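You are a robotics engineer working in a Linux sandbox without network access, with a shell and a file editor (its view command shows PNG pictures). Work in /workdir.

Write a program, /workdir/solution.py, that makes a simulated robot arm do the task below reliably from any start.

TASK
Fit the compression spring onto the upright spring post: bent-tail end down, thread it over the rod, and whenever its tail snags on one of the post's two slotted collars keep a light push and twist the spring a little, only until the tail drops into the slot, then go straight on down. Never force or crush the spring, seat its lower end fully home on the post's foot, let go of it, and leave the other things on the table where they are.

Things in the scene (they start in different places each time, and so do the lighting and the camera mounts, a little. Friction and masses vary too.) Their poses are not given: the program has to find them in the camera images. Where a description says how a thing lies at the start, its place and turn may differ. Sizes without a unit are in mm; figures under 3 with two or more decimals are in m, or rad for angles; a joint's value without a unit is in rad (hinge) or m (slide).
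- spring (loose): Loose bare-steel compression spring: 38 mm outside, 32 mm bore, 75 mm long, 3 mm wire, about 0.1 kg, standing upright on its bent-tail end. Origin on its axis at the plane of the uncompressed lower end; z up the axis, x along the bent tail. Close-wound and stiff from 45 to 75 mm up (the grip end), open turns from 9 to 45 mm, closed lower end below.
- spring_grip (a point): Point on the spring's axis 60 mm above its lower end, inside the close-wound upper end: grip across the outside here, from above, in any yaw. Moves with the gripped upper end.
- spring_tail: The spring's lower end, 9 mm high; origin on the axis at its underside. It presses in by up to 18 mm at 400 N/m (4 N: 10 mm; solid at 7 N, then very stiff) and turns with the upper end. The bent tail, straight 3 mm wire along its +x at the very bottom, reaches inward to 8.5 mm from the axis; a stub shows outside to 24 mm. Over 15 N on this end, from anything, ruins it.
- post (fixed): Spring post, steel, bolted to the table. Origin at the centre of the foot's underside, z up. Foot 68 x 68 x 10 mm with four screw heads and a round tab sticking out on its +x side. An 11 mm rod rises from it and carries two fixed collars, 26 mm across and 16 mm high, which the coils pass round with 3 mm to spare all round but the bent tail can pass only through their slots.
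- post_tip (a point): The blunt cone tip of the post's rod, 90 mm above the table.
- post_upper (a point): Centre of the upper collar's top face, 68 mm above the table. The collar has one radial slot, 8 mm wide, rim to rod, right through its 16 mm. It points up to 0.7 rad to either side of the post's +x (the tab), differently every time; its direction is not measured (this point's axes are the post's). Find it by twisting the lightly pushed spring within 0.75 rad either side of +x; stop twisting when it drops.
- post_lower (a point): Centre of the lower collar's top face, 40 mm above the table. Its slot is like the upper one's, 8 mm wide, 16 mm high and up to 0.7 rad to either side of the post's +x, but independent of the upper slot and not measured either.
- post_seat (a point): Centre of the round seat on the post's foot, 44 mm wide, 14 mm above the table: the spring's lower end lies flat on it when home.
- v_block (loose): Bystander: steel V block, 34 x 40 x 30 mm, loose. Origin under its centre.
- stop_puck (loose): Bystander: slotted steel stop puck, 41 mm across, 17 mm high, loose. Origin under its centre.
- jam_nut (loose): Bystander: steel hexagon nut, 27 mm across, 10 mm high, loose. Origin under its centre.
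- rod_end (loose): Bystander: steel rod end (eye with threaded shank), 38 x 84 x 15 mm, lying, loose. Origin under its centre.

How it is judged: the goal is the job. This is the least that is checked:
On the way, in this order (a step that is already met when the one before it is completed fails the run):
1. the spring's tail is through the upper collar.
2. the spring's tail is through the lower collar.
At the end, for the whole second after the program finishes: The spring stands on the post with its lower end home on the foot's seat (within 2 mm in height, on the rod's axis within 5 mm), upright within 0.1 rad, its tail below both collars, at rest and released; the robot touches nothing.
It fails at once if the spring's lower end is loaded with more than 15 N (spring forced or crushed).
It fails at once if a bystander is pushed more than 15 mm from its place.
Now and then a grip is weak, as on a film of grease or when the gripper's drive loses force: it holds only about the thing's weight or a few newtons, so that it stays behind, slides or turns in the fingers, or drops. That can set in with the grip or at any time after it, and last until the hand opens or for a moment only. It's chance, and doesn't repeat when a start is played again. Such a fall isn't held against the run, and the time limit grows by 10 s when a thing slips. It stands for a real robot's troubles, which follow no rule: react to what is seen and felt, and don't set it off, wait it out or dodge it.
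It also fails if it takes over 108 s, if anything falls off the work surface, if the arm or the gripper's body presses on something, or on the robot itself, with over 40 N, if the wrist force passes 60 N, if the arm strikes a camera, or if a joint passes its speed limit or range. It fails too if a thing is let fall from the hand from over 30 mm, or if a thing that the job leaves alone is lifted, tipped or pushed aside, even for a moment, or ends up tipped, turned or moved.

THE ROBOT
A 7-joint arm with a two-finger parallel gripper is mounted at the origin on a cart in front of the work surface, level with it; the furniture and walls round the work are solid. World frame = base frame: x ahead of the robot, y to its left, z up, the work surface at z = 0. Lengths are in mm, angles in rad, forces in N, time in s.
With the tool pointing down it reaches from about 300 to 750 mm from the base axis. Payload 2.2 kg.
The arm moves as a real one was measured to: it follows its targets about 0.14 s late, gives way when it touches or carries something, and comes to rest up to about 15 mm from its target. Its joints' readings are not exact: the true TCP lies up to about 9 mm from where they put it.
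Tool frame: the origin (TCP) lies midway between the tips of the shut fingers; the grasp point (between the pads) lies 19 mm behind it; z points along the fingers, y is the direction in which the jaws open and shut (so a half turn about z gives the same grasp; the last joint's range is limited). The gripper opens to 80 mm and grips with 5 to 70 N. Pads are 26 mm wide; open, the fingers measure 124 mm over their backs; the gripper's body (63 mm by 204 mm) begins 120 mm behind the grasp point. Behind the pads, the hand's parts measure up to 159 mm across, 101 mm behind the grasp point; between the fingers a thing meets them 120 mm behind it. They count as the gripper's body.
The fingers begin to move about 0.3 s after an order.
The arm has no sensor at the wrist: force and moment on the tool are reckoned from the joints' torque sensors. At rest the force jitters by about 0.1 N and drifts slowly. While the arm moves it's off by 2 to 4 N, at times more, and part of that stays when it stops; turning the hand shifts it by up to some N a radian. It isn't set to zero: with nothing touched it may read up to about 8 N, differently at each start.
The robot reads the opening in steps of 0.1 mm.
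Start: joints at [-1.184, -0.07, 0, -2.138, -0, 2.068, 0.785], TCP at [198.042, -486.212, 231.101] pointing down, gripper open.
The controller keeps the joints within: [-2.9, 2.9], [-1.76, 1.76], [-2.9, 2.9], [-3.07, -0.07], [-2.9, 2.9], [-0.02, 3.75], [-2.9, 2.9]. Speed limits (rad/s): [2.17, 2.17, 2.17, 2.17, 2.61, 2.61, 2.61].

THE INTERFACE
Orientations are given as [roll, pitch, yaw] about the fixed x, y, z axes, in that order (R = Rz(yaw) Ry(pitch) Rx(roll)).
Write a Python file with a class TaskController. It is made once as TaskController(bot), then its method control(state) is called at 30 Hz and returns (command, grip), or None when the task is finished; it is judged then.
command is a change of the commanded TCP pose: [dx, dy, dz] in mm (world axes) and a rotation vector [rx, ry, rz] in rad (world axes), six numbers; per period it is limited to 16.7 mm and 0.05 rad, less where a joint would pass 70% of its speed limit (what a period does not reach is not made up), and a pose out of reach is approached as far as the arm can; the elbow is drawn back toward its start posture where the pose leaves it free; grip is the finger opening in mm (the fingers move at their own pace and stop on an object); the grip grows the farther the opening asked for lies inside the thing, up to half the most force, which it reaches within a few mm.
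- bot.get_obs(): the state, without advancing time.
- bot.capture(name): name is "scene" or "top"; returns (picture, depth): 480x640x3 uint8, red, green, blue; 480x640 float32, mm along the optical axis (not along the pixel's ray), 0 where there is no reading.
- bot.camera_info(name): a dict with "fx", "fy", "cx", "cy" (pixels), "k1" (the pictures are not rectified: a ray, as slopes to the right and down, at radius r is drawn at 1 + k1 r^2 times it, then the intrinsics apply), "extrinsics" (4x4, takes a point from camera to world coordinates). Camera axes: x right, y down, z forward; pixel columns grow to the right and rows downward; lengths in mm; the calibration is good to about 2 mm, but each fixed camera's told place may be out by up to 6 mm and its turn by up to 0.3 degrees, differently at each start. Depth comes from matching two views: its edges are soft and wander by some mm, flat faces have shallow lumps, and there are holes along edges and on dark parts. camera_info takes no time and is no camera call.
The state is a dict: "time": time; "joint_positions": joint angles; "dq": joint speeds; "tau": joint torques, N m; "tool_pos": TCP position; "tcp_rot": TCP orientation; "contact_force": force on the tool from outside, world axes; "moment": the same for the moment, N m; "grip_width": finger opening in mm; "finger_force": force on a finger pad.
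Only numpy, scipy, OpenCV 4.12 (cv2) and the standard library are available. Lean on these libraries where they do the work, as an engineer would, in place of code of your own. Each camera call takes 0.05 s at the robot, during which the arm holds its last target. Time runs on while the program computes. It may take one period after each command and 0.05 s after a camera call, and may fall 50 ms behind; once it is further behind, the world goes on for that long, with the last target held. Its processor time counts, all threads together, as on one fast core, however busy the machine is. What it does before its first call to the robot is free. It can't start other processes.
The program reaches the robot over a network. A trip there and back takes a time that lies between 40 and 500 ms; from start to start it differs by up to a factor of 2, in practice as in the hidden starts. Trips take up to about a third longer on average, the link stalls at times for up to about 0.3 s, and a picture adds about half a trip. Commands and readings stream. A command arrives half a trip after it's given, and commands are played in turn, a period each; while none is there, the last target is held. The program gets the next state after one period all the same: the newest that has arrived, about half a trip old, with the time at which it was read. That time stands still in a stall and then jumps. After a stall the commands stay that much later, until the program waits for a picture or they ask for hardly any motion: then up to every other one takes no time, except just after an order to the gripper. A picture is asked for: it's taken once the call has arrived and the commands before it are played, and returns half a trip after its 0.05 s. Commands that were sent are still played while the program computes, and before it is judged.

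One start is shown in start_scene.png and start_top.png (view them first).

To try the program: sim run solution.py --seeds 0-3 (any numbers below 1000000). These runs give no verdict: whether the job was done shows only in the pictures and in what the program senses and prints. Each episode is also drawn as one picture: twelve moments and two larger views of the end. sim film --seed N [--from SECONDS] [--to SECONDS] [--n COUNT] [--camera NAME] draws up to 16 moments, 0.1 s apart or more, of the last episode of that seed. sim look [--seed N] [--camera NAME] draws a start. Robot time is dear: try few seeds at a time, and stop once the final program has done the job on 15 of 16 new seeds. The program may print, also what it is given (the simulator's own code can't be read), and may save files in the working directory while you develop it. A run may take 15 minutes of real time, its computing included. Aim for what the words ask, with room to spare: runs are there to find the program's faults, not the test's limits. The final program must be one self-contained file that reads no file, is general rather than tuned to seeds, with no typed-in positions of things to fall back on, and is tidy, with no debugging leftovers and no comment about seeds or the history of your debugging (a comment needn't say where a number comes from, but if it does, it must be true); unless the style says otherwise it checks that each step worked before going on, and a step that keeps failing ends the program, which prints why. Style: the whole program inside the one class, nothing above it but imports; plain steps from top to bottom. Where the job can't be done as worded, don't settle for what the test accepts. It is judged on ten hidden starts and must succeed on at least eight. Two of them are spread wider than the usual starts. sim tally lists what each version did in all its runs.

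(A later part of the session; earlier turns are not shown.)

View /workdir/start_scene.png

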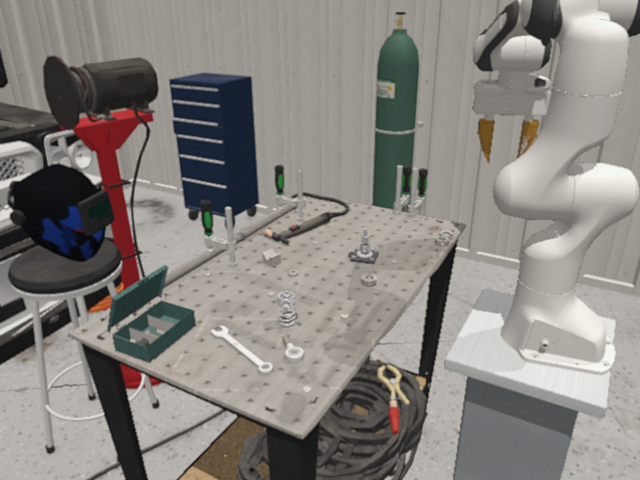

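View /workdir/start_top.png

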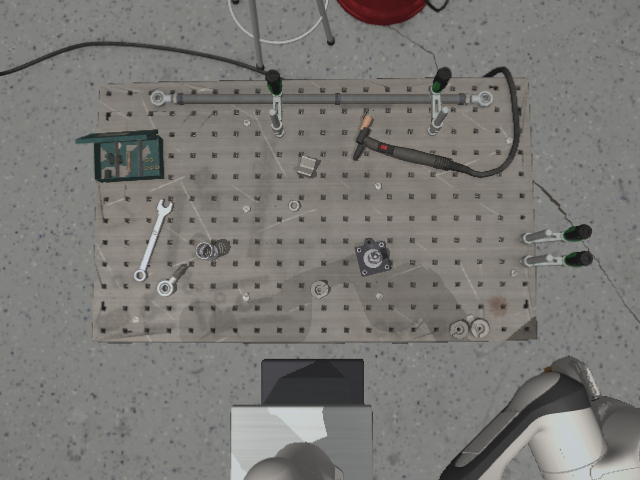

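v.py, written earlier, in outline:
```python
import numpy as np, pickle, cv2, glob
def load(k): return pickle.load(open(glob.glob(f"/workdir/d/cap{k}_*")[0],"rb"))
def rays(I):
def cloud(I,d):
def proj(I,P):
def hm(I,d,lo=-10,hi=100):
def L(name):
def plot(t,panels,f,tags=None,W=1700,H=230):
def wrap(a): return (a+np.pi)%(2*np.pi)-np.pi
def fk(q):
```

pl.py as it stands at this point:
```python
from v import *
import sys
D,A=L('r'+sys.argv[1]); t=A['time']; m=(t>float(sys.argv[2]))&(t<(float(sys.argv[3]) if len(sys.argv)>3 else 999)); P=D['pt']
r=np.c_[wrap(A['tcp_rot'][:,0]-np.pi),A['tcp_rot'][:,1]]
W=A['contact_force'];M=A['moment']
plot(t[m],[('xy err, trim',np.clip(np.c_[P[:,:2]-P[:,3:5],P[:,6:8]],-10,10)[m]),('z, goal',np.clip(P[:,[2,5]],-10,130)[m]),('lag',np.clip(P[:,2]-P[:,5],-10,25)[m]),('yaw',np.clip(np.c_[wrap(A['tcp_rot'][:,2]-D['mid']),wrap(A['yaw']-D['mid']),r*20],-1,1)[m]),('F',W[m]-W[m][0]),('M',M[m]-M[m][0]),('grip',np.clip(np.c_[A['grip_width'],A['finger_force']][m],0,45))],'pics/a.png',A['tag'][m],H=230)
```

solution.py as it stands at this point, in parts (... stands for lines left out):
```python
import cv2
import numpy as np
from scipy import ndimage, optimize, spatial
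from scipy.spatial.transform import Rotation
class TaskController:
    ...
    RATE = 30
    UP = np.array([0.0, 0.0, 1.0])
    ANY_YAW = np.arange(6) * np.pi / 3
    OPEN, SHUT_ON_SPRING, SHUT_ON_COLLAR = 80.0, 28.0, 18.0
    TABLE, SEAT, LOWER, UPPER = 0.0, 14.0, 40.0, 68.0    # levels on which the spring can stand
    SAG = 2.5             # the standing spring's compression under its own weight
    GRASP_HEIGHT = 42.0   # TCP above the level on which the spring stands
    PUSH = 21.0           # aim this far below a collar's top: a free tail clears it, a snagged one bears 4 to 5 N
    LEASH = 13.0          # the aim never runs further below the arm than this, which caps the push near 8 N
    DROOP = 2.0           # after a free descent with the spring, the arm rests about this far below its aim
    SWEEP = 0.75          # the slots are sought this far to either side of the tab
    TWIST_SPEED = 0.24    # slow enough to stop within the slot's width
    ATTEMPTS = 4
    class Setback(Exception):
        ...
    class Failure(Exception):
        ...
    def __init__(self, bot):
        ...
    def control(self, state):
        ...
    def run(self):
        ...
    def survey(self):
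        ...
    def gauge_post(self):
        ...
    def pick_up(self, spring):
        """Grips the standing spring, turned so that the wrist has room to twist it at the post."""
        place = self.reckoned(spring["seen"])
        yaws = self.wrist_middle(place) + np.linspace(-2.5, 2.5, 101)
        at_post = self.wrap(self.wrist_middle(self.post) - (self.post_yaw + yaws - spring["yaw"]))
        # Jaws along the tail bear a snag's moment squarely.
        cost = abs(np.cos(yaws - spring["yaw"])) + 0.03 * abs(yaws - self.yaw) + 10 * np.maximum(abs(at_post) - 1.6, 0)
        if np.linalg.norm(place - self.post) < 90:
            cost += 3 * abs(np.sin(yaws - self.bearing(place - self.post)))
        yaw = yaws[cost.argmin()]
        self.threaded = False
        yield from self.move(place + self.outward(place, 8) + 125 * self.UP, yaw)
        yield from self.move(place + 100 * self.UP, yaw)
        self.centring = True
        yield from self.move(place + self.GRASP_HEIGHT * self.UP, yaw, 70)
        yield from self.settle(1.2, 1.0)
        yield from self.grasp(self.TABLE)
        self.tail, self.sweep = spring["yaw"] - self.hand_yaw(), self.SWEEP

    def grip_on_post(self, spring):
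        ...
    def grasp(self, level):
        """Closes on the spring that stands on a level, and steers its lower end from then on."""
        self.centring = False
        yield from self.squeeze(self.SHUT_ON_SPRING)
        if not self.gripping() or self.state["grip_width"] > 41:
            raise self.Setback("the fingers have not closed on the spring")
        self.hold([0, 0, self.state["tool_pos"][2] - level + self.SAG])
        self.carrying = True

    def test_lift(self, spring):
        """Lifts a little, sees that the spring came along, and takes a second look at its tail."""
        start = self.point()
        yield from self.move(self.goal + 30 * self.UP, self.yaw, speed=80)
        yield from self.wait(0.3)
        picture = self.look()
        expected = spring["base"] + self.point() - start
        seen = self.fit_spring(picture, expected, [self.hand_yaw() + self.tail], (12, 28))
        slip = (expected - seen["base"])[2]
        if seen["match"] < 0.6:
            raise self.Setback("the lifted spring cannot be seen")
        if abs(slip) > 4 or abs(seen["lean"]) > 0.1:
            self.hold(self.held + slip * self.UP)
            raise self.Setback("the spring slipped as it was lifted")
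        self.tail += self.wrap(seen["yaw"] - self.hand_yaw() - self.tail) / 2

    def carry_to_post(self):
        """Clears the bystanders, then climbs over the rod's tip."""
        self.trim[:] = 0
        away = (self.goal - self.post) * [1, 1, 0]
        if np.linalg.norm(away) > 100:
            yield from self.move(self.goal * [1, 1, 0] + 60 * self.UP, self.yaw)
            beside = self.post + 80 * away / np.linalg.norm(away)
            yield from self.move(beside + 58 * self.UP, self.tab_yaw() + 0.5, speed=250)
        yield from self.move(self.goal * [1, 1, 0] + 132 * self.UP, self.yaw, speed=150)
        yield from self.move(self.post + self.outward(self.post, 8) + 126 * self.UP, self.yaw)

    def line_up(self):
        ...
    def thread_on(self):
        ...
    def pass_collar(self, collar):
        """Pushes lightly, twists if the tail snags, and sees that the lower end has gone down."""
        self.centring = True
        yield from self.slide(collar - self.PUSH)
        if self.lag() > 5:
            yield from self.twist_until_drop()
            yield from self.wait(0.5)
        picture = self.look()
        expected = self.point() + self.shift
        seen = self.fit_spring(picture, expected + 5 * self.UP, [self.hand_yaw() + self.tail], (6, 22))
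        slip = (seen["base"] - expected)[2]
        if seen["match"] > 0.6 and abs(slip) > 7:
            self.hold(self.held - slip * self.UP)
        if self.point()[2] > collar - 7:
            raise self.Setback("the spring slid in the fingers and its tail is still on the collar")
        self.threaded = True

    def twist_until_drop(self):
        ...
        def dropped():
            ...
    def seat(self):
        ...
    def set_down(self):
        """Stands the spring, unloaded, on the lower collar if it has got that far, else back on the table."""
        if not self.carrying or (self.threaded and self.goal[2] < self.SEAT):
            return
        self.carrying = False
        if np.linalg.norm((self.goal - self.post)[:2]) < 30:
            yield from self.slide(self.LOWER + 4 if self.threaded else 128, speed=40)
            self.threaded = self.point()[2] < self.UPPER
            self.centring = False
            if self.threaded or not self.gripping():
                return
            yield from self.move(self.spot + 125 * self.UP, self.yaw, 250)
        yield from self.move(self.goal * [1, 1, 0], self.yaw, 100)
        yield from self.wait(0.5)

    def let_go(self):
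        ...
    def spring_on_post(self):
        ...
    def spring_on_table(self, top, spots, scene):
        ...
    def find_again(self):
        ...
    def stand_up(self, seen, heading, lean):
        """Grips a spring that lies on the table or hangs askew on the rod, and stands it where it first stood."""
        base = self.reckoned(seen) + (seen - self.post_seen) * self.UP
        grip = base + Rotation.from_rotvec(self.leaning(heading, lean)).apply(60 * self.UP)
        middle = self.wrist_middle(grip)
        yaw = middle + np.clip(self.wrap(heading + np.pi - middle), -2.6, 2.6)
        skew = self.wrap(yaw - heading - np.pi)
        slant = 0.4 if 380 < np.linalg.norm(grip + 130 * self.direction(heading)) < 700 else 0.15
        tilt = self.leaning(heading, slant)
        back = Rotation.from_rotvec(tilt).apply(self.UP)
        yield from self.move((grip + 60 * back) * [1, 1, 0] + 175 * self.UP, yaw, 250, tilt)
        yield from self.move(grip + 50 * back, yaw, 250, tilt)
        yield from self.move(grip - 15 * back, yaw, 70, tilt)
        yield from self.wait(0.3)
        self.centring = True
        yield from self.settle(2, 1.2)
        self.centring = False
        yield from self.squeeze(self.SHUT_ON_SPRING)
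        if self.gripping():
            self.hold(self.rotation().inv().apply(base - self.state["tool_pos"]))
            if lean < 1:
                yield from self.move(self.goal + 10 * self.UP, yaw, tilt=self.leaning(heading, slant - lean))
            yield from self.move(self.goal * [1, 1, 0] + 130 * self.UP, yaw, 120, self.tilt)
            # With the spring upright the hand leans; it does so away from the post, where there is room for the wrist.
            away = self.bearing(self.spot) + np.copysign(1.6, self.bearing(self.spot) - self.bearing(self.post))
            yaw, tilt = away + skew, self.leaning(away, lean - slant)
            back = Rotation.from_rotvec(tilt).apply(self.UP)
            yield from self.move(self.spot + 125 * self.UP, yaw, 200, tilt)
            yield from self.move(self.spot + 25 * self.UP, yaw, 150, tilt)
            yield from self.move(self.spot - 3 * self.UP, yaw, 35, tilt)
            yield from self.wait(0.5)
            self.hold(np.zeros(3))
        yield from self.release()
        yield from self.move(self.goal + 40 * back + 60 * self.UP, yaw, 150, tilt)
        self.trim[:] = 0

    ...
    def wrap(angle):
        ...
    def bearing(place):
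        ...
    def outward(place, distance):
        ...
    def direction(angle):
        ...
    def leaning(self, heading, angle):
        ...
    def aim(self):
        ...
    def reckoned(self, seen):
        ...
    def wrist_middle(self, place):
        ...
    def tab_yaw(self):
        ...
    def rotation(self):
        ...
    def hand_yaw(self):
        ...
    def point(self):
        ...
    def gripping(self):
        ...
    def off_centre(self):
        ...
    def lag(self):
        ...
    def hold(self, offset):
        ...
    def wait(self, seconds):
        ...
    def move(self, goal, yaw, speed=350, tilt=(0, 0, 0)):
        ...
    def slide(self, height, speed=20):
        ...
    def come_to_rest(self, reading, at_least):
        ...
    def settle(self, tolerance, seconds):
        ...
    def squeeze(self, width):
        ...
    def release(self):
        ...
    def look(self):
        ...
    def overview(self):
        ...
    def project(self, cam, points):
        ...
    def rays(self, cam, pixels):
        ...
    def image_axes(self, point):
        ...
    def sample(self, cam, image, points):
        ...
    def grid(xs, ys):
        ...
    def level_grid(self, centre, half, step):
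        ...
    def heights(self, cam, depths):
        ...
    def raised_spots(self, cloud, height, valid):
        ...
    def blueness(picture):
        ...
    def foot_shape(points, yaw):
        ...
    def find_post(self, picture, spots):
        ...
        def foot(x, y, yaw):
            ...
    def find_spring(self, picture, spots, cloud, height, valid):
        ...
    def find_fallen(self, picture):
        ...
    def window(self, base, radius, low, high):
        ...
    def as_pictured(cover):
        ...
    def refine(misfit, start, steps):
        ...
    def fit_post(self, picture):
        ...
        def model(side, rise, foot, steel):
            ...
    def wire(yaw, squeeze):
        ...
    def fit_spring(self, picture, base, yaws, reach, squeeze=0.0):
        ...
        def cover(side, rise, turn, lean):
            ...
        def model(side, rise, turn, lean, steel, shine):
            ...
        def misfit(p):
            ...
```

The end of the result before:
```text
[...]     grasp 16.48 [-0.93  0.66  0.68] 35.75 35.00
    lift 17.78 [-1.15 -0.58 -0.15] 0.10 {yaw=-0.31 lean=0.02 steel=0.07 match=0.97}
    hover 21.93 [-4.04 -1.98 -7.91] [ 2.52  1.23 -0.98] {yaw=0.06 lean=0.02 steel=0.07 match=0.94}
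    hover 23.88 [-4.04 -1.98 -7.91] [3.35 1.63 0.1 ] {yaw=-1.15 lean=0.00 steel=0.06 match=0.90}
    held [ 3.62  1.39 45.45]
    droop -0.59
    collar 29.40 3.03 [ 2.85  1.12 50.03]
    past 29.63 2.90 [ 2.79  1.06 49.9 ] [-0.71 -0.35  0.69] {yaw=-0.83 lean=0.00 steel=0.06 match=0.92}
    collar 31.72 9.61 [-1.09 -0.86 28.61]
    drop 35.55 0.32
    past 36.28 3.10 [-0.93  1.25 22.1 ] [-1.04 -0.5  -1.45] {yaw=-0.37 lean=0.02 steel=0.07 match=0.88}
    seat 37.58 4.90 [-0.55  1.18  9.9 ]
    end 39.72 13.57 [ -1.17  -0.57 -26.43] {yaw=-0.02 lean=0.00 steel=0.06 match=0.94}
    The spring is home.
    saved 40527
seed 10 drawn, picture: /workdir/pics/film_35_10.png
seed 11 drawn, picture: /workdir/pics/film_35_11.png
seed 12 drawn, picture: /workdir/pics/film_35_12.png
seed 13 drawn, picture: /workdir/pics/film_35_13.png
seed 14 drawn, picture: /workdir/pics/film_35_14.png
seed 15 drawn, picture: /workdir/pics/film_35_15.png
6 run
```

```bash
cd /workdir; python3 -c "
from v import *
for f in sorted(glob.glob('d/r*.pkl')):
    D,A=L(f[2:-4]); m=(A['grip']<29)&(A['grip']>27.9)&(A['grip_width']<39)&(A['grip_width']>31)&(A['finger_force']<22)
    print(f,A['time'][m].round(1)[[0,-1]] if m.any() else '',m.sum())
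D,A=L('r40151'); m=(A['time']>15.9)&(A['time']<18.5); print(np.c_[A['time'],A['grip_width'],A['finger_force'],A['tool_pos'],A['contact_force']][m][::4].round(1))
"
python3 - <<'E'
s=open('work.py').read()
def rep(a,b):
    global s
    assert s.count(a)==1,(a,s.count(a)); s=s.replace(a,b)
def between(a,b,new):
    global s
    i=s.index(a); j=s.index(b,i); s=s[:i]+new+s[j:]
between("        # Jaws along the tail bear","        yaw = yaws[cost",'''        # The spring's place is least sure across the line from the post, so the jaws close that way.
        askew = abs(np.sin(yaws - self.bearing(place - self.post)))
        cost = askew + 0.03 * abs(yaws - self.yaw) + 10 * np.maximum(abs(at_post) - 1.75, 0)
''')
between("    def test_lift","    def carry_to_post",'''    def test_lift(self, spring):
        """Lifts a little, sees that the spring came along, and takes a closer reading of its tail."""
        before = self.fit_spring(self.look(), spring["base"], [spring["yaw"]], (20, 12), self.SAG)
        start = self.point()
        turns = [before["yaw"] - self.hand_yaw()]
        yield from self.move(self.goal + 30 * self.UP, self.yaw, speed=80)
        yield from self.wait(0.3)
        picture = self.look()
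        expected = before["base"] + self.point() - start
        after = self.fit_spring(picture, expected, [before["yaw"]], (10, 28))
        turns.append(after["yaw"] - self.hand_yaw())
        slip = (expected - after["base"])[2]
        print("lift", self.state["time"], before["base"] - spring["base"], after["base"] - expected, self.wrap(np.array(turns) - self.tail), before, after)  # DEV
        if after["match"] < 0.6:
            raise self.Setback("the lifted spring cannot be seen")
        if slip > 4 or abs(after["lean"]) > 0.1:
            self.hold(self.held + slip * self.UP)
            raise self.Setback("the spring slipped as it was lifted")
        self.tail += np.median([0, *self.wrap(np.array(turns) - self.tail)])

''')
rep("self.lag() > 5:","self.lag() > 5.5:")
open('work.py','w').write(s)
E
cat > f2.py <<'E'
def _rk(s,seen):
    p=_T.reckoned(s,seen); k=int(s.cams['top']['extrinsics'][0,3]*100)
    d=(p-s.post)/np.linalg.norm(p-s.post); return p+np.cross(s.UP,d)*{41438:-6,40151:-7,40268:10,42552:13}[k]
def _c(s):
    raise s.Failure("test over"); yield
TaskController.reckoned=_rk; TaskController.thread_on=_c
E
cat work.py dev.py f2.py > r.py; sim run r.py --seeds 10,11,13,14 | grep -v -e gauge -e post
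```

```text
d/r40151.pkl [16.7 30.1] 16
d/r40176.pkl [18.3 55.4] 23
d/r40268.pkl [16.2 16.2] 1
d/r40527.pkl [16.2 16.2] 1
d/r40635.pkl [18.3 18.3] 2
d/r40955.pkl [17.4 41.7] 2
d/r41143.pkl [16.9 17. ] 2
d/r41438.pkl [16.7 16.7] 1
d/r42516.pkl [17.8 40.2] 6
d/r42552.pkl [18.3 18.3] 2
d/r42668.pkl [16.3 49.4] 4
d/r42735.pkl [18.5 61.2] 3
[[ 1.590e+01  8.000e+01  0.000e+00  4.396e+02  2.089e+02  4.220e+01
   4.000e-01  6.000e-01  4.000e-01]
 [ 1.600e+01  8.000e+01  0.000e+00  4.397e+02  2.087e+02  4.210e+01
   4.000e-01  1.200e+00  1.000e-01]
 [ 1.620e+01  7.370e+01  0.000e+00  4.398e+02  2.085e+02  4.200e+01
   1.300e+00  8.000e-01  4.000e-01]
 [ 1.630e+01  6.450e+01  0.000e+00  4.400e+02  2.082e+02  4.190e+01
   1.700e+00  1.000e-01 -1.000e-01]
 [ 1.640e+01  5.520e+01  0.000e+00  4.401e+02  2.080e+02  4.180e+01
   1.800e+00 -4.000e-01 -4.000e-01]
 [ 1.660e+01  4.600e+01  0.000e+00  4.401e+02  2.078e+02  4.170e+01
   1.400e+00 -2.000e-01 -3.000e-01]
 [ 1.670e+01  3.670e+01  1.130e+01  4.403e+02  2.078e+02  4.160e+01
   2.000e+00  4.000e-01 -0.000e+00]
 [ 1.680e+01  3.570e+01  3.500e+01  4.403e+02  2.078e+02  4.160e+01
   1.400e+00  2.000e-01  2.000e-01]
 [ 1.700e+01  3.570e+01  3.500e+01  4.403e+02  2.077e+02  4.150e+01
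   2.100e+00  0.000e+00  7.000e-01]
 [ 1.710e+01  3.570e+01  3.500e+01  4.404e+02  2.076e+02  4.140e+01
   2.000e+00  5.000e-01  6.000e-01]
 [ 1.720e+01  3.570e+01  3.500e+01  4.404e+02  2.075e+02  4.140e+01
   2.000e+00  8.000e-01  6.000e-01]
 [ 1.740e+01  3.680e+01  8.900e+00  4.405e+02  2.073e+02  4.130e+01
   1.500e+00  8.000e-01  8.000e-01]
 [ 1.750e+01  3.700e+01  7.900e+00  4.409e+02  2.072e+02  4.170e+01
   1.900e+00  1.200e+00  8.000e-01]
 [ 1.760e+01  3.700e+01  7.900e+00  4.421e+02  2.071e+02  4.540e+01
   1.600e+00  5.000e-01 -2.600e+00]
 [ 1.780e+01  3.470e+01  3.520e+01  4.431e+02  2.068e+02  5.210e+01
   9.000e-01  1.100e+00 -2.400e+00]
 [ 1.790e+01  3.470e+01  3.520e+01  4.436e+02  2.067e+02  5.910e+01
   1.000e+00  7.000e-01 -1.700e+00]
 [ 1.800e+01  3.470e+01  3.520e+01  4.437e+02  2.069e+02  6.220e+01
   1.300e+00  1.000e-01 -2.000e+00]
 [ 1.840e+01  3.470e+01  3.520e+01  4.437e+02  2.067e+02  6.240e+01
   2.000e+00 -5.000e-01 -2.300e+00]]
seed 10: ran (27.39 s, 1.13 s of it while the program computed)
  peaks (forces smoothed over 0.04 s; joint_speed as a share of its limit): {'wrist_N': 7.42, 'joint_speed': 0.52}
  printed:
    survey [ 536.16 -315.33   -1.41] -0.28 [549.28 223.51   1.22] {yaw=2.59 lean=0.01 steel=0.09 match=0.98} 0.36218786 [(1.92, 153.4), (2.43, 145.2), (2.59, 142.5), (2.87, 147.2), (-2.55, 162.0), (2.93, 148.1)]
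    grasp 17.08 [ 1.   -3.1  -2.12] 35.75 34.88
    lift 18.70 [1.75 1.28 0.54] [-0.06 -0.04  0.08] [0.04 0.  ] {yaw=2.62 lean=0.03 steel=0.09 match=0.98} {yaw=2.59 lean=0.02 steel=0.09 match=0.98}
    hover 23.98 [ 1.47  0.64 -4.  ] [-0.22 -0.1   3.29] {yaw=-0.16 lean=-0.00 steel=0.09 match=0.87}
    hover 25.96 [ 1.47  0.64 -4.  ] [-6.88 -2.99  2.28] {yaw=-0.86 lean=-0.02 steel=0.08 match=0.83}
    held [ 7.81  2.75 41.57]
    Stopped: test over
    saved 41438
seed 11: ran (26.51 s, 1.09 s of it while the program computed)
  peaks (forces smoothed over 0.04 s; joint_speed as a share of its limit): {'wrist_N': 9.25, 'joint_speed': 0.53}
  printed:
    survey [ 364.02 -273.13   -2.29] -0.37 [444.83 180.41  -2.58] {yaw=-0.97 lean=-0.01 steel=0.07 match=0.97} 0.51389515 [(-0.83, 103.3), (-0.26, 109.3), (1.54, 133.9), (-0.97, 102.2), (-0.96, 102.3), (-0.94, 102.4)]
    grasp 16.52 [-0.05 -1.31 -0.15] 35.96 35.00
    lift 18.07 [-8.66 -5.04 -6.95] [0.38 0.22 0.72] [-0.07 -0.07] {yaw=-1.03 lean=-0.01 steel=0.07 match=0.97} {yaw=-1.04 lean=-0.01 steel=0.07 match=0.97}
    hover 23.07 [-0.02 -0.01 -0.28] [-1.09 -0.35 -1.86] {yaw=0.23 lean=-0.05 steel=0.07 match=0.91}
    hover 25.07 [-0.02 -0.01 -0.28] [ 3.    0.97 -0.61] {yaw=-0.70 lean=-0.00 steel=0.07 match=0.93}
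    held [ 4.11  1.15 43.66]
    Stopped: test over
    saved 40268
seed 13: ran (27.87 s, 0.92 s of it while the program computed)
  peaks (forces smoothed over 0.04 s; joint_speed as a share of its limit): {'wrist_N': 5.7, 'joint_speed': 0.52}
  printed:
    survey [ 562.57 -243.91   10.33] -0.19 [503.07  91.35  10.02] {yaw=1.29 lean=0.01 steel=0.07 match=0.98} 0.4935813 [(1.28, 61.7), (1.29, 61.8), (1.34, 62.0), (2.12, 70.8), (-2.08, 103.7), (1.29, 61.7)]
    grasp 17.85 [-1.01 -1.86 -0.26] 35.75 35.00
    lift 19.60 [-15.06  -8.45  -3.01] [0.1  0.05 0.17] [ 0.07 -0.05] {yaw=1.35 lean=0.01 steel=0.07 match=0.98} {yaw=1.24 lean=0.00 steel=0.08 match=0.97}
    hover 24.40 [-1.48 -0.68  0.15] [ 4.17  1.93 -0.31] {yaw=0.33 lean=0.03 steel=0.07 match=0.95}
    hover 26.40 [-1.48 -0.68  0.15] [3.52 1.62 1.02] {yaw=-0.94 lean=0.01 steel=0.08 match=0.94}
    held [ 4.94 -0.14 44.41]
    Stopped: test over
    saved 42552
seed 14: ran (27.12 s, 0.92 s of it while the program computed)
  peaks (forces smoothed over 0.04 s; joint_speed as a share of its limit): {'wrist_N': 9.09, 'joint_speed': 0.53}
  printed:
    survey [ 486.74 -286.81   -6.15] 0.30 [440.14 221.35  -7.09] {yaw=1.66 lean=0.00 steel=0.07 match=0.98} 0.5041983 [(1.68, 150.9), (1.66, 150.9), (1.97, 154.9), (2.48, 162.9), (-2.96, 178.9), (1.26, 157.2)]
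    grasp 16.88 [ 0.15 -1.77 -0.53] 35.75 35.00
    lift 18.52 [-0.5  -0.29 -0.36] [ 0.24  0.14 -0.1 ] [-0.01  0.02] {yaw=1.65 lean=-0.01 steel=0.07 match=0.98} {yaw=1.68 lean=0.01 steel=0.07 match=0.97}
    hover 23.69 [ 6.23  2.44 -5.6 ] [ 1.57  0.62 -0.46] {yaw=0.80 lean=-0.07 steel=0.07 match=0.97}
    hover 25.67 [ 6.23  2.44 -5.6 ] [0.78 0.31 1.05] {yaw=-0.02 lean=-0.00 steel=0.07 match=0.98}
    held [ 1.56  0.51 43.46]
    Stopped: test over
    saved 40151
seed 10 drawn, picture: /workdir/pics/film_39_10.png
seed 11 drawn, picture: /workdir/pics/film_39_11.png
seed 13 drawn, picture: /workdir/pics/film_39_13.png
seed 14 drawn, picture: /workdir/pics/film_39_14.png
4 run
```

```bash
cd /workdir; python3 - <<'E'
s=open('work.py').read()
a='''        self.centring = False
        yield from self.squeeze(self.SHUT_ON_SPRING)
        if not self.gripping()'''
assert s.count(a)==1
s=s.replace(a,'''        yield from self.squeeze(self.SHUT_ON_SPRING)
        self.centring = False
        if not self.gripping()''')
open('work.py','w').write(s)
E
grep -v "# DEV" work.py > solution.py; awk 'length>120{print FILENAME": "FNR": "length}' solution.py; sed -n 155,215p solution.py; sed -n 262,440p solution.py; sim run solution.py --seeds 100-107
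```

```text

    def pick_up(self, spring):
        """Grips the standing spring, turned so that the wrist has room to twist it at the post."""
        place = self.reckoned(spring["seen"])
        yaws = self.wrist_middle(place) + np.linspace(-2.5, 2.5, 101)
        at_post = self.wrap(self.wrist_middle(self.post) - (self.post_yaw + yaws - spring["yaw"]))
        # The spring's place is least sure across the line from the post, so the jaws close that way.
        askew = abs(np.sin(yaws - self.bearing(place - self.post)))
        cost = askew + 0.03 * abs(yaws - self.yaw) + 10 * np.maximum(abs(at_post) - 1.75, 0)
        yaw = yaws[cost.argmin()]
        self.threaded = False
        yield from self.move(place + self.outward(place, 8) + 125 * self.UP, yaw)
        yield from self.move(place + 100 * self.UP, yaw)
        self.centring = True
        yield from self.move(place + self.GRASP_HEIGHT * self.UP, yaw, 70)
        yield from self.settle(1.2, 1.0)
        yield from self.grasp(self.TABLE)
        self.tail, self.sweep = spring["yaw"] - self.hand_yaw(), self.SWEEP

    def grip_on_post(self, spring):
        """Grips the spring on a collar. The jaws take out its lean towards the camera; the hand follows the rest."""
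        right = self.image_axes(self.post)[0]
        middle = self.wrist_middle(self.post)
        yaw = middle + self.wrap(2 * (self.bearing(right) - middle)) / 2
        tilt = self.leaning(self.bearing(right), spring["lean"])
        axis = Rotation.from_rotvec(tilt).apply(self.UP)
        base = self.post + spring["side"] * right + spring["level"] * self.UP
        self.threaded = False
        yield from self.move(base + self.outward(base, 8) + 125 * axis, yaw, tilt=tilt)
        yield from self.move(base + 100 * axis, yaw, tilt=tilt)
        self.centring = True
        yield from self.move(base + self.GRASP_HEIGHT * axis, yaw, 70, tilt)
        yield from self.settle(1.2, 1.0)
        self.threaded = spring["level"] == self.LOWER
        yield from self.grasp(spring["level"])
        yield from self.move(self.post + spring["level"] * self.UP, yaw)
        # The spring may have turned unseen, so the slots are sought twice as far.
        self.tail, self.sweep = self.post_yaw - yaw, 2 * self.SWEEP

    def grasp(self, level):
        """Closes on the spring that stands on a level, and steers its lower end from then on."""
        yield from self.squeeze(self.SHUT_ON_SPRING)
        self.centring = False
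        if not self.gripping() or self.state["grip_width"] > 41:
            raise self.Setback("the fingers have not closed on the spring")
        self.hold([0, 0, self.state["tool_pos"][2] - level + self.SAG])
        self.carrying = True

    def test_lift(self, spring):
        """Lifts a little, sees that the spring came along, and takes a closer reading of its tail."""
        before = self.fit_spring(self.look(), spring["base"], [spring["yaw"]], (20, 12), self.SAG)
        start = self.point()
        turns = [before["yaw"] - self.hand_yaw()]
        yield from self.move(self.goal + 30 * self.UP, self.yaw, speed=80)
        yield from self.wait(0.3)
        picture = self.look()
        expected = before["base"] + self.point() - start
        after = self.fit_spring(picture, expected, [before["yaw"]], (10, 28))
        turns.append(after["yaw"] - self.hand_yaw())
        slip = (expected - after["base"])[2]
        if after["match"] < 0.6:
        yield from self.settle(1.2, 1.5)
        if self.lag() > 4:
            raise self.Setback("the spring caught on the rod's tip")

    def pass_collar(self, collar):
        """Pushes lightly, twists if the tail snags, and sees that the lower end has gone down."""
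        self.centring = True
        yield from self.slide(collar - self.PUSH)
        if self.lag() > 5.5:
            yield from self.twist_until_drop()
            yield from self.wait(0.5)
        picture = self.look()
        expected = self.point() + self.shift
        seen = self.fit_spring(picture, expected + 5 * self.UP, [self.hand_yaw() + self.tail], (6, 22))
        slip = (seen["base"] - expected)[2]
        if seen["match"] > 0.6 and abs(slip) > 7:
            self.hold(self.held - slip * self.UP)
        if self.point()[2] > collar - 7:
            raise self.Setback("the spring slid in the fingers and its tail is still on the collar")
        self.threaded = True

    def twist_until_drop(self):
        """Keeps the push and turns slowly one way, then the other, until the arm sinks."""
        recent = [self.point()[2]] * 6

        def dropped():
            recent.append(self.point()[2])
            return recent[-1] < recent[-7] - 1.2 or self.lag() < 2.5

        for _ in self.wait(2):
            if dropped():
                return
            if self.off_centre() < 1.5:
                break
            yield
        twist = self.yaw - self.tab_yaw()
        side = np.copysign(1, twist if abs(twist) < 0.5 else -twist)
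        middle = self.wrist_middle(self.post)
        for end in np.clip(self.tab_yaw() + np.array([side, -side]) * self.sweep, middle - 2.6, middle + 2.6):
            pause = 0
            while pause < 0.4 * self.RATE:
                if dropped():
                    return
                if self.fresh:
                    self.yaw += np.clip(end - self.yaw, -self.TWIST_SPEED / self.RATE, self.TWIST_SPEED / self.RATE)
                    pause += abs(end - self.yaw) < 1e-6
                yield
        raise self.Setback("the tail found no slot")

    def seat(self):
        """Presses the lower end lightly onto the seat."""
        yield from self.slide(self.SEAT - 9)
        if self.point()[2] > self.SEAT + 2:
            raise self.Setback("the spring stopped short of the seat")

    def set_down(self):
        """Stands the spring, unloaded, on the lower collar if it has got that far, else back on the table."""
        if not self.carrying or (self.threaded and self.goal[2] < self.SEAT):
            return
        self.carrying = False
        if np.linalg.norm((self.goal - self.post)[:2]) < 30:
            yield from self.slide(self.LOWER + 4 if self.threaded else 128, speed=40)
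            self.threaded = self.point()[2] < self.UPPER
            self.centring = False
            if self.threaded or not self.gripping():
                return
            yield from self.move(self.spot + 125 * self.UP, self.yaw, 250)
        yield from self.move(self.goal * [1, 1, 0], self.yaw, 100)
        yield from self.wait(0.5)

    def let_go(self):
        """Opens the hand and draws it up clear of the spring."""
        self.centring = self.carrying = False
        self.hold(np.zeros(3))
        yield from self.release()
        clear = min(self.goal[2] + 110, 215)
        yield from self.move(self.goal * [1, 1, 0] + clear * self.UP, self.yaw, speed=200)
        self.trim[:] = 0
        yield from self.wait(0.3)

    def spring_on_post(self):
        """The spring on the post, with the level that it rests on."""
        base = self.post + self.shift + (self.LOWER - self.SAG) * self.UP
        seen = self.fit_spring(self.look(), base, self.post_yaw + self.ANY_YAW[::2], (10, 34), self.SAG)
        height = self.LOWER + (seen["base"] - base)[2]
        if seen["match"] < 0.6:
            raise self.Failure("the spring is nowhere to be seen")
        level = min((self.SEAT, self.LOWER, self.UPPER), key=lambda z: abs(z - height))
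        side = (seen["base"] - base) @ self.image_axes(base)[0]
        return {"level": level, "side": side, "lean": seen["lean"]}

    def spring_on_table(self, top, spots, scene):
        """The standing spring's place from above, and its tail's direction from the side; None if none stands."""
        seen = self.find_spring(top, spots, *self.heights("scene", [scene[1]]))
        if seen is None:
            return None
        fit = self.fit_spring(scene[0], seen - self.SAG * self.UP, self.ANY_YAW, (22, 22), self.SAG)
        if fit["match"] < 0.65:
            return None
        self.steel = fit["steel"]
        return {"level": self.TABLE, "seen": seen, "base": fit["base"], "yaw": fit["yaw"]}

    def find_again(self):
        """Draws the arm out of the cameras' view and finds the spring, standing it up if it has fallen over."""
        for _ in range(3):
            yield from self.move(self.goal * [1, 1, 0] + 215 * self.UP, self.yaw)
            yield from self.move(np.array([270.0, -210.0, 215.0]), 0.0)
            yield from self.wait(0.5)
            if (self.rotation() * self.aim().inv()).magnitude() > 0.06:    # the arm has cut some commands short
                self.sent = (self.state["tool_pos"], self.rotation())
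                yield from self.wait(1)
            top, spots, scene = self.overview()
            spring = self.spring_on_table(top, spots, scene)
            if spring is not None:
                return spring
            fallen = self.find_fallen(top)
            if fallen is None:
                if self.shift is None:
                    self.shift = self.fit_post(self.backdrop) - self.post
                return self.spring_on_post()
            yield from self.stand_up(*fallen)
        raise self.Failure("the fallen spring could not be stood up")

    def stand_up(self, seen, heading, lean):
        """Grips a spring that lies on the table or hangs askew on the rod, and stands it where it first stood."""
        base = self.reckoned(seen) + (seen - self.post_seen) * self.UP
        grip = base + Rotation.from_rotvec(self.leaning(heading, lean)).apply(60 * self.UP)
        middle = self.wrist_middle(grip)
        yaw = middle + np.clip(self.wrap(heading + np.pi - middle), -2.6, 2.6)
        skew = self.wrap(yaw - heading - np.pi)
        slant = 0.4 if 380 < np.linalg.norm(grip + 130 * self.direction(heading)) < 700 else 0.15
        tilt = self.leaning(heading, slant)
        back = Rotation.from_rotvec(tilt).apply(self.UP)
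        yield from self.move((grip + 60 * back) * [1, 1, 0] + 175 * self.UP, yaw, 250, tilt)
        yield from self.move(grip + 50 * back, yaw, 250, tilt)
        yield from self.move(grip - 15 * back, yaw, 70, tilt)
        yield from self.wait(0.3)
        self.centring = True
        yield from self.settle(2, 1.2)
        self.centring = False
        yield from self.squeeze(self.SHUT_ON_SPRING)
        if self.gripping():
            self.hold(self.rotation().inv().apply(base - self.state["tool_pos"]))
            if lean < 1:
                yield from self.move(self.goal + 10 * self.UP, yaw, tilt=self.leaning(heading, slant - lean))
            yield from self.move(self.goal * [1, 1, 0] + 130 * self.UP, yaw, 120, self.tilt)
            # With the spring upright the hand leans; it does so away from the post, where there is room for the wrist.
            away = self.bearing(self.spot) + np.copysign(1.6, self.bearing(self.spot) - self.bearing(self.post))
            yaw, tilt = away + skew, self.leaning(away, lean - slant)
            back = Rotation.from_rotvec(tilt).apply(self.UP)
            yield from self.move(self.spot + 125 * self.UP, yaw, 200, tilt)
            yield from self.move(self.spot + 25 * self.UP, yaw, 150, tilt)
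            yield from self.move(self.spot - 3 * self.UP, yaw, 35, tilt)
            yield from self.wait(0.5)
            self.hold(np.zeros(3))
        yield from self.release()
        yield from self.move(self.goal + 40 * back + 60 * self.UP, yaw, 150, tilt)
        self.trim[:] = 0

    # ------------------------------------------------------------------ motion

    @staticmethod
    def wrap(angle):
        return (angle + np.pi) % (2 * np.pi) - np.pi

    @staticmethod
    def bearing(place):
        return np.arctan2(place[1], place[0])

    @staticmethod
    def outward(place, distance):
        """Coming in from further out keeps the elbow's friction on one side during a descent."""
        return distance * place * [1, 1, 0] / np.hypot(*place[:2])

    @staticmethod
    def direction(angle):
        return np.array([np.cos(angle), np.sin(angle), 0.0])

    def leaning(self, heading, angle):
seed 100: ran (51.12 s, 1.23 s of it while the program computed)
  peaks (forces smoothed over 0.04 s; joint_speed as a share of its limit): {'wrist_N': 4.55, 'joint_speed': 0.59}
  printed:
    The spring is home.
seed 101: ran (49.32 s, 1.43 s of it while the program computed)
  peaks (forces smoothed over 0.04 s; joint_speed as a share of its limit): {'wrist_N': 5.67, 'joint_speed': 0.51}
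  printed:
    The spring is home.
seed 102: ran (40.18 s, 1.02 s of it while the program computed)
  peaks (forces smoothed over 0.04 s; joint_speed as a share of its limit): {'wrist_N': 8.79, 'joint_speed': 0.53}
  printed:
    The spring is home.
seed 103: ran (46.6 s, 1.22 s of it while the program computed)
  peaks (forces smoothed over 0.04 s; joint_speed as a share of its limit): {'wrist_N': 8.79, 'joint_speed': 0.53}
  printed:
    The spring is home.
seed 104: ran (43.63 s, 1.02 s of it while the program computed)
  peaks (forces smoothed over 0.04 s; joint_speed as a share of its limit): {'wrist_N': 10.19, 'joint_speed': 0.59}
  printed:
    The spring is home.
seed 105: ran (49.73 s, 1.22 s of it while the program computed)
  peaks (forces smoothed over 0.04 s; joint_speed as a share of its limit): {'wrist_N': 7.88, 'joint_speed': 0.59}
  printed:
    The spring is home.
seed 106: ran (41.96 s, 1.01 s of it while the program computed)
  peaks (forces smoothed over 0.04 s; joint_speed as a share of its limit): {'wrist_N': 4.95, 'joint_speed': 0.6}
  printed:
    The spring is home.
seed 107: ran (53.69 s, 1.2 s of it while the program computed)
  peaks (forces smoothed over 0.04 s; joint_speed as a share of its limit): {'wrist_N': 4.86, 'joint_speed': 0.59}
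  printed:
    The spring is home.
seed 100 drawn, picture: /workdir/pics/film_47_100.png
seed 101 drawn, picture: /workdir/pics/film_47_101.png
seed 102 drawn, picture: /workdir/pics/film_47_102.png
seed 103 drawn, picture: /workdir/pics/film_47_103.png
seed 104 drawn, picture: /workdir/pics/film_47_104.png
seed 105 drawn, picture: /workdir/pics/film_47_105.png
seed 106 drawn, picture: /workdir/pics/film_47_106.png
seed 107 drawn, picture: /workdir/pics/film_47_107.png
8 run
```

```bash
cd /workdir; sim run solution.py --seeds 108-115; python3 - <<'E'
import cv2,glob,numpy as np
t=[]
for k in range(100,116):
    im=cv2.imread(sorted(glob.glob(f'pics/film_*_{k}.png'))[-1])[675:,600:][170:290,240:420]
    im=cv2.resize(im,None,fx=2.5,fy=2.5,interpolation=cv2.INTER_CUBIC); cv2.putText(im,str(k),(4,18),0,.6,(0,0,255),2); t.append(im)
cv2.imwrite('pics/a.png',np.vstack([np.hstack(t[i:i+4]) for i in range(0,16,4)]))
E
```

View /workdir/pics/a.png

```text
seed 108: ran (80.71 s, 1.62 s of it while the program computed)
  peaks (forces smoothed over 0.04 s; joint_speed as a share of its limit): {'wrist_N': 5.36, 'joint_speed': 0.59}
  printed:
    Setback at 33 s: the spring caught on the rod's tip
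    The spring is home.
seed 109: ran (46.33 s, 1.02 s of it while the program computed)
  peaks (forces smoothed over 0.04 s; joint_speed as a share of its limit): {'wrist_N': 4.1, 'joint_speed': 0.57}
  printed:
    The spring is home.
seed 110: ran (45.64 s, 1.37 s of it while the program computed)
  peaks (forces smoothed over 0.04 s; joint_speed as a share of its limit): {'wrist_N': 11.09, 'joint_speed': 0.51}
  printed:
    The spring is home.
seed 111: ran (45.53 s, 1.32 s of it while the program computed)
  peaks (forces smoothed over 0.04 s; joint_speed as a share of its limit): {'wrist_N': 5.69, 'joint_speed': 0.53}
  printed:
    The spring is home.
seed 112: ran (44.85 s, 1.12 s of it while the program computed)
  peaks (forces smoothed over 0.04 s; joint_speed as a share of its limit): {'wrist_N': 8.1, 'joint_speed': 0.53}
  printed:
    The spring is home.
seed 113: ran (45.18 s, 1.16 s of it while the program computed)
  peaks (forces smoothed over 0.04 s; joint_speed as a share of its limit): {'wrist_N': 9.36, 'joint_speed': 0.53}
  printed:
    The spring is home.
seed 114: ran (51.01 s, 1.39 s of it while the program computed)
  peaks (forces smoothed over 0.04 s; joint_speed as a share of its limit): {'wrist_N': 9.56, 'joint_speed': 0.6}
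  printed:
    The spring is home.
seed 115: ran (41.67 s, 1.35 s of it while the program computed)
  peaks (forces smoothed over 0.04 s; joint_speed as a share of its limit): {'wrist_N': 7.21, 'joint_speed': 0.6}
  printed:
    The spring is home.
seed 108 drawn, picture: /workdir/pics/film_55_108.png
seed 109 drawn, picture: /workdir/pics/film_55_109.png
seed 110 drawn, picture: /workdir/pics/film_55_110.png
seed 111 drawn, picture: /workdir/pics/film_55_111.png
seed 112 drawn, picture: /workdir/pics/film_55_112.png
seed 113 drawn, picture: /workdir/pics/film_55_113.png
seed 114 drawn, picture: /workdir/pics/film_55_114.png
seed 115 drawn, picture: /workdir/pics/film_55_115.png
8 run
```

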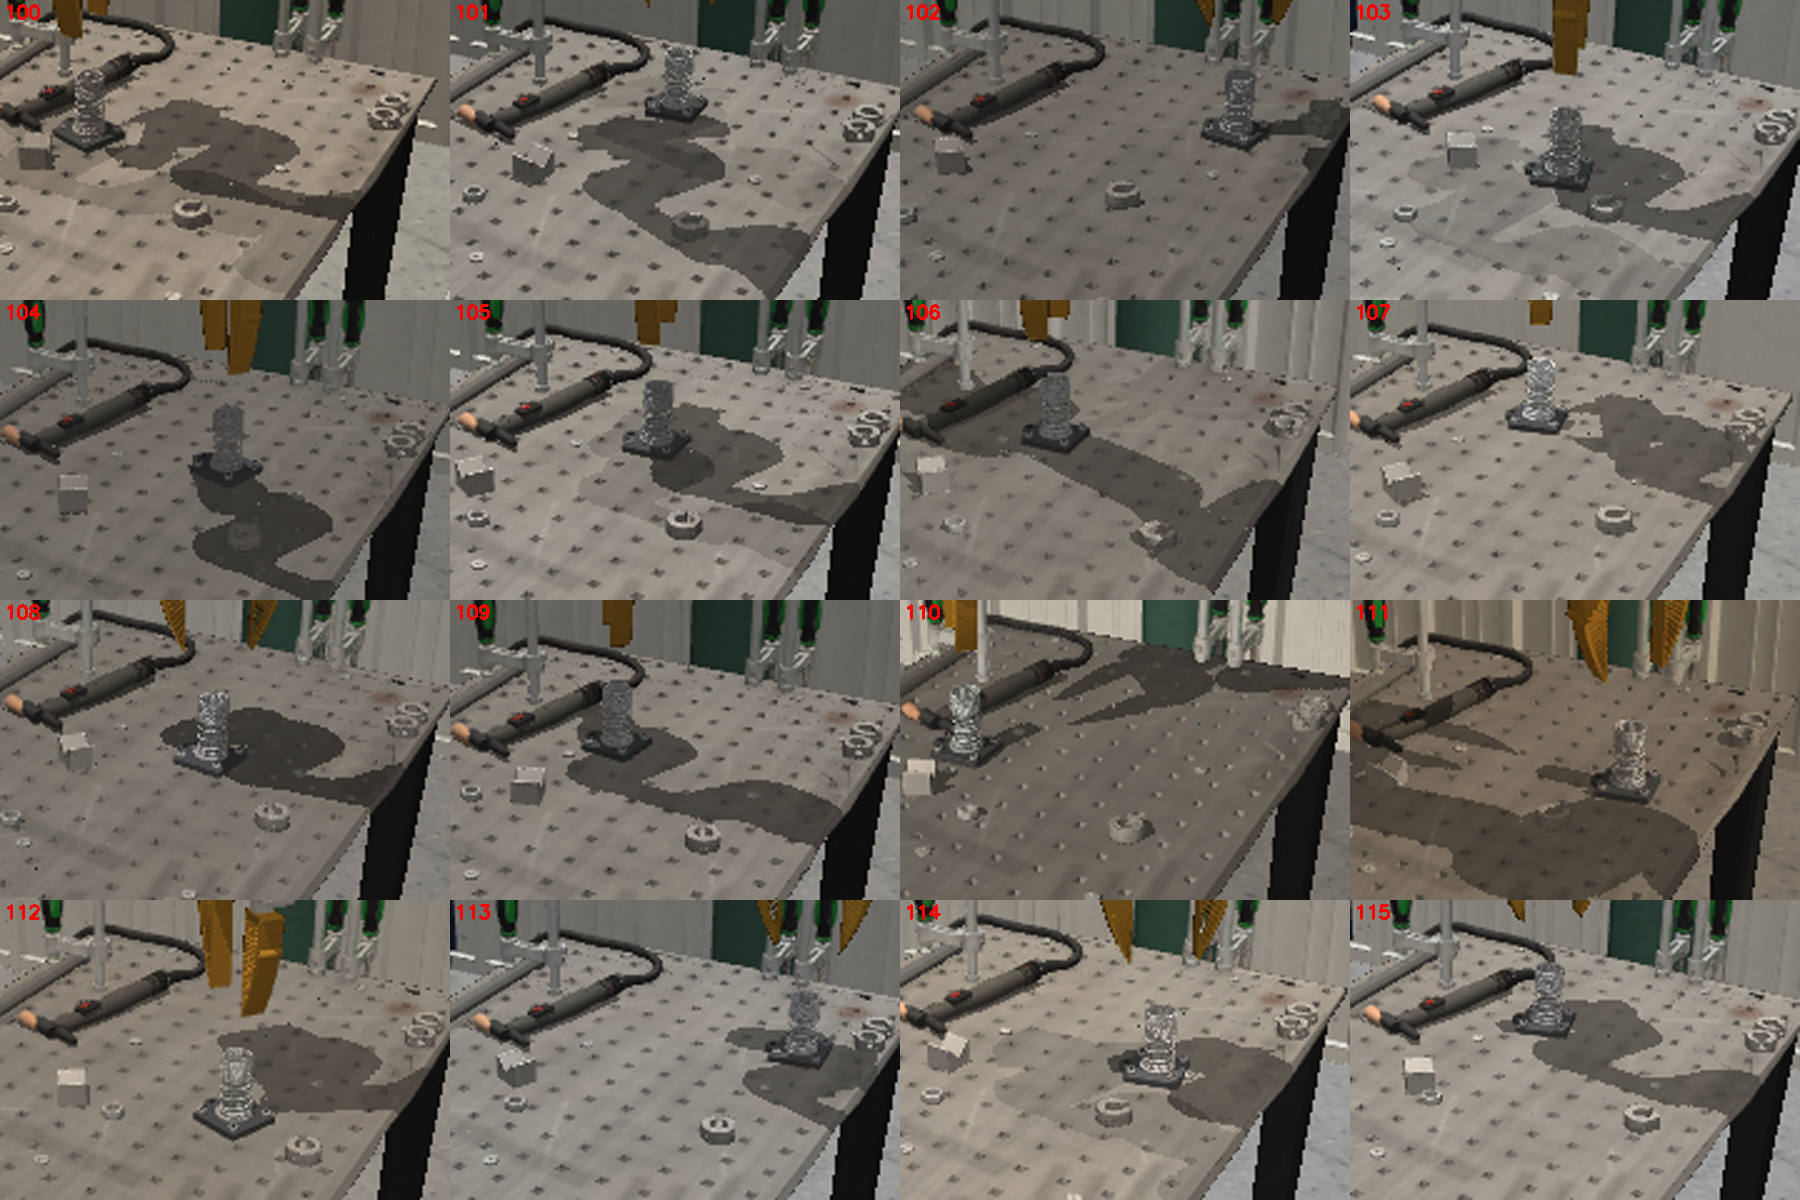

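```bash
cd /workdir; sim film --seed 108 --from 27 --to 38 --n 12 --camera scene; sim tally; python3 - <<'E'
import cv2,glob,os,numpy as np
f=max(glob.glob('pics/part_*_108.png'),key=os.path.getmtime); im=cv2.imread(f); print(f,im.shape)
t=[]
for r in range(3):
    for c in range(4):
        w=im[r*225:(r+1)*225,c*300:(c+1)*300]
        x=cv2.resize(w[65:130,130:190],None,fx=7,fy=7,interpolation=cv2.INTER_CUBIC); x[:16,:90]=w[:16,:90]; t.append(x)
cv2.imwrite('pics/a.png',np.vstack([np.hstack(t[i:i+4]) for i in range(0,12,4)]))
E
head -8 solution.py; grep -n -i "dev\b\|dbg\|seed\|open(" solution.py; diff <(grep -v "# DEV" work.py) solution.py && echo same
```

View /workdir/pics/a.png

```text
picture: /workdir/pics/part_2_108.png
version 1, cap.py: 4 runs, on seeds 0-3; peak wrist force 0 N, highest fall 0 mm, largest shift of a thing to be left alone 0 mm
version 2, r.py: 1 runs, on seeds 1; peak wrist force 7 N, highest fall 0 mm, largest shift of a thing to be left alone 0 mm
version 3, r.py: 2 runs, on seeds 1-2; peak wrist force 10 N, highest fall 0 mm, largest shift of a thing to be left alone 0 mm
version 4, r.py: 4 runs, on seeds 3-6; peak wrist force 10 N, highest fall 0 mm, largest shift of a thing to be left alone 0 mm
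version 5, r.py: 2 runs, on seeds 3-4; peak wrist force 10 N, highest fall 0 mm, largest shift of a thing to be left alone 0 mm
version 6, r.py: 4 runs, on seeds 1,3-5; peak wrist force 10 N, highest fall 83 mm, largest shift of a thing to be left alone 0 mm
version 7, r.py: 4 runs, on seeds 1,4-6; peak wrist force 10 N, highest fall 45 mm, largest shift of a thing to be left alone 0 mm
version 8, r.py: 4 runs, on seeds 1,4-6; peak wrist force 16 N, highest fall 27 mm, largest shift of a thing to be left alone 0 mm
version 9, r.py: 4 runs, on seeds 1,3-4,6; peak wrist force 10 N, highest fall 10 mm, largest shift of a thing to be left alone 0 mm
version 10, r.py: 6 runs, on seeds 10-15; peak wrist force 9 N, highest fall 0 mm, largest shift of a thing to be left alone 0 mm
version 11, r.py: 4 runs, on seeds 10-11,13-14; peak wrist force 9 N, highest fall 0 mm, largest shift of a thing to be left alone 0 mm
version 12, solution.py as it stands: 16 runs, on seeds 100-115; peak wrist force 11 N, highest fall 0 mm, largest shift of a thing to be left alone 0 mm
pics/part_2_108.png (675, 1200, 3)
import cv2
import numpy as np
from scipy import ndimage, optimize, spatial
from scipy.spatial.transform import Rotation


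class TaskController:
    """Fits the spring onto the post. Lengths are in mm, angles in rad, times in s.
same
```

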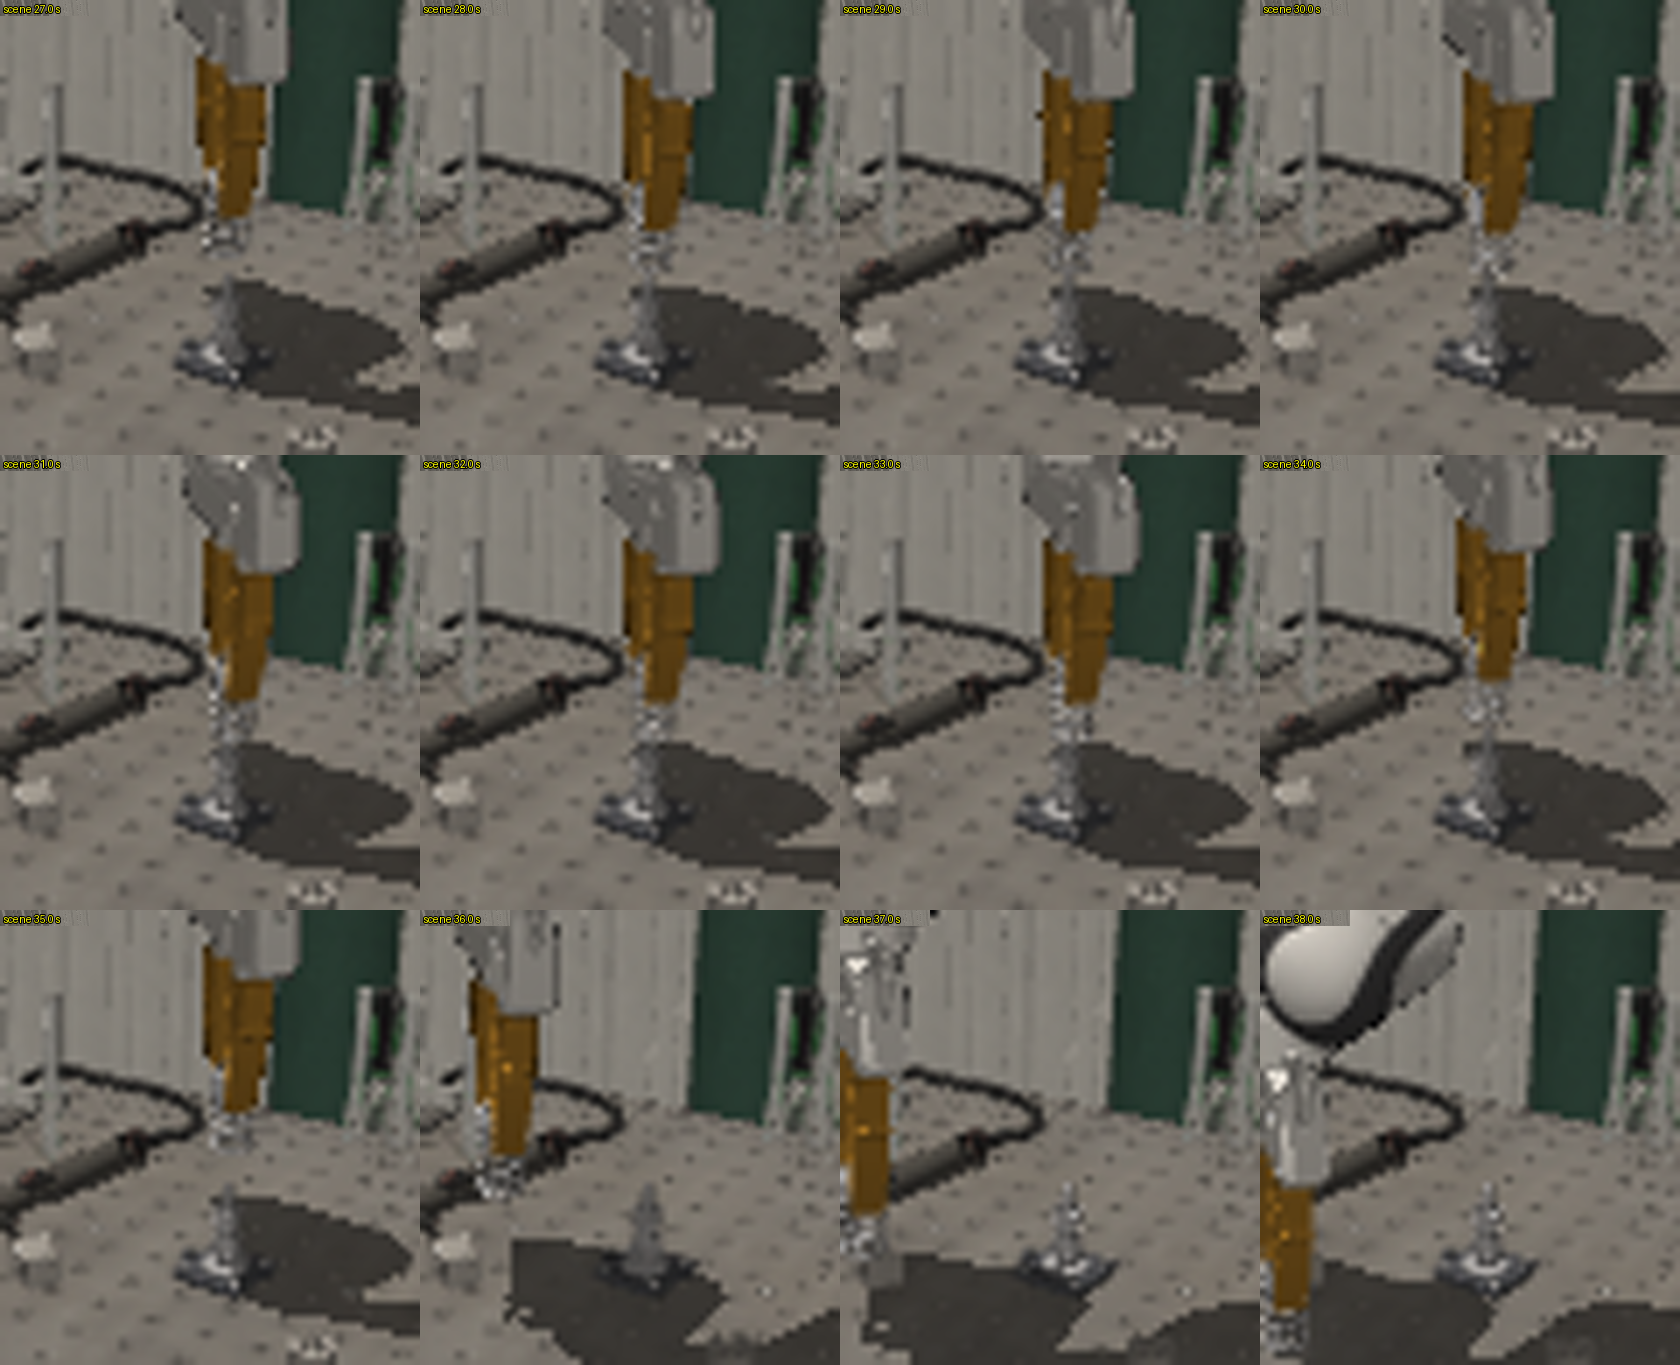

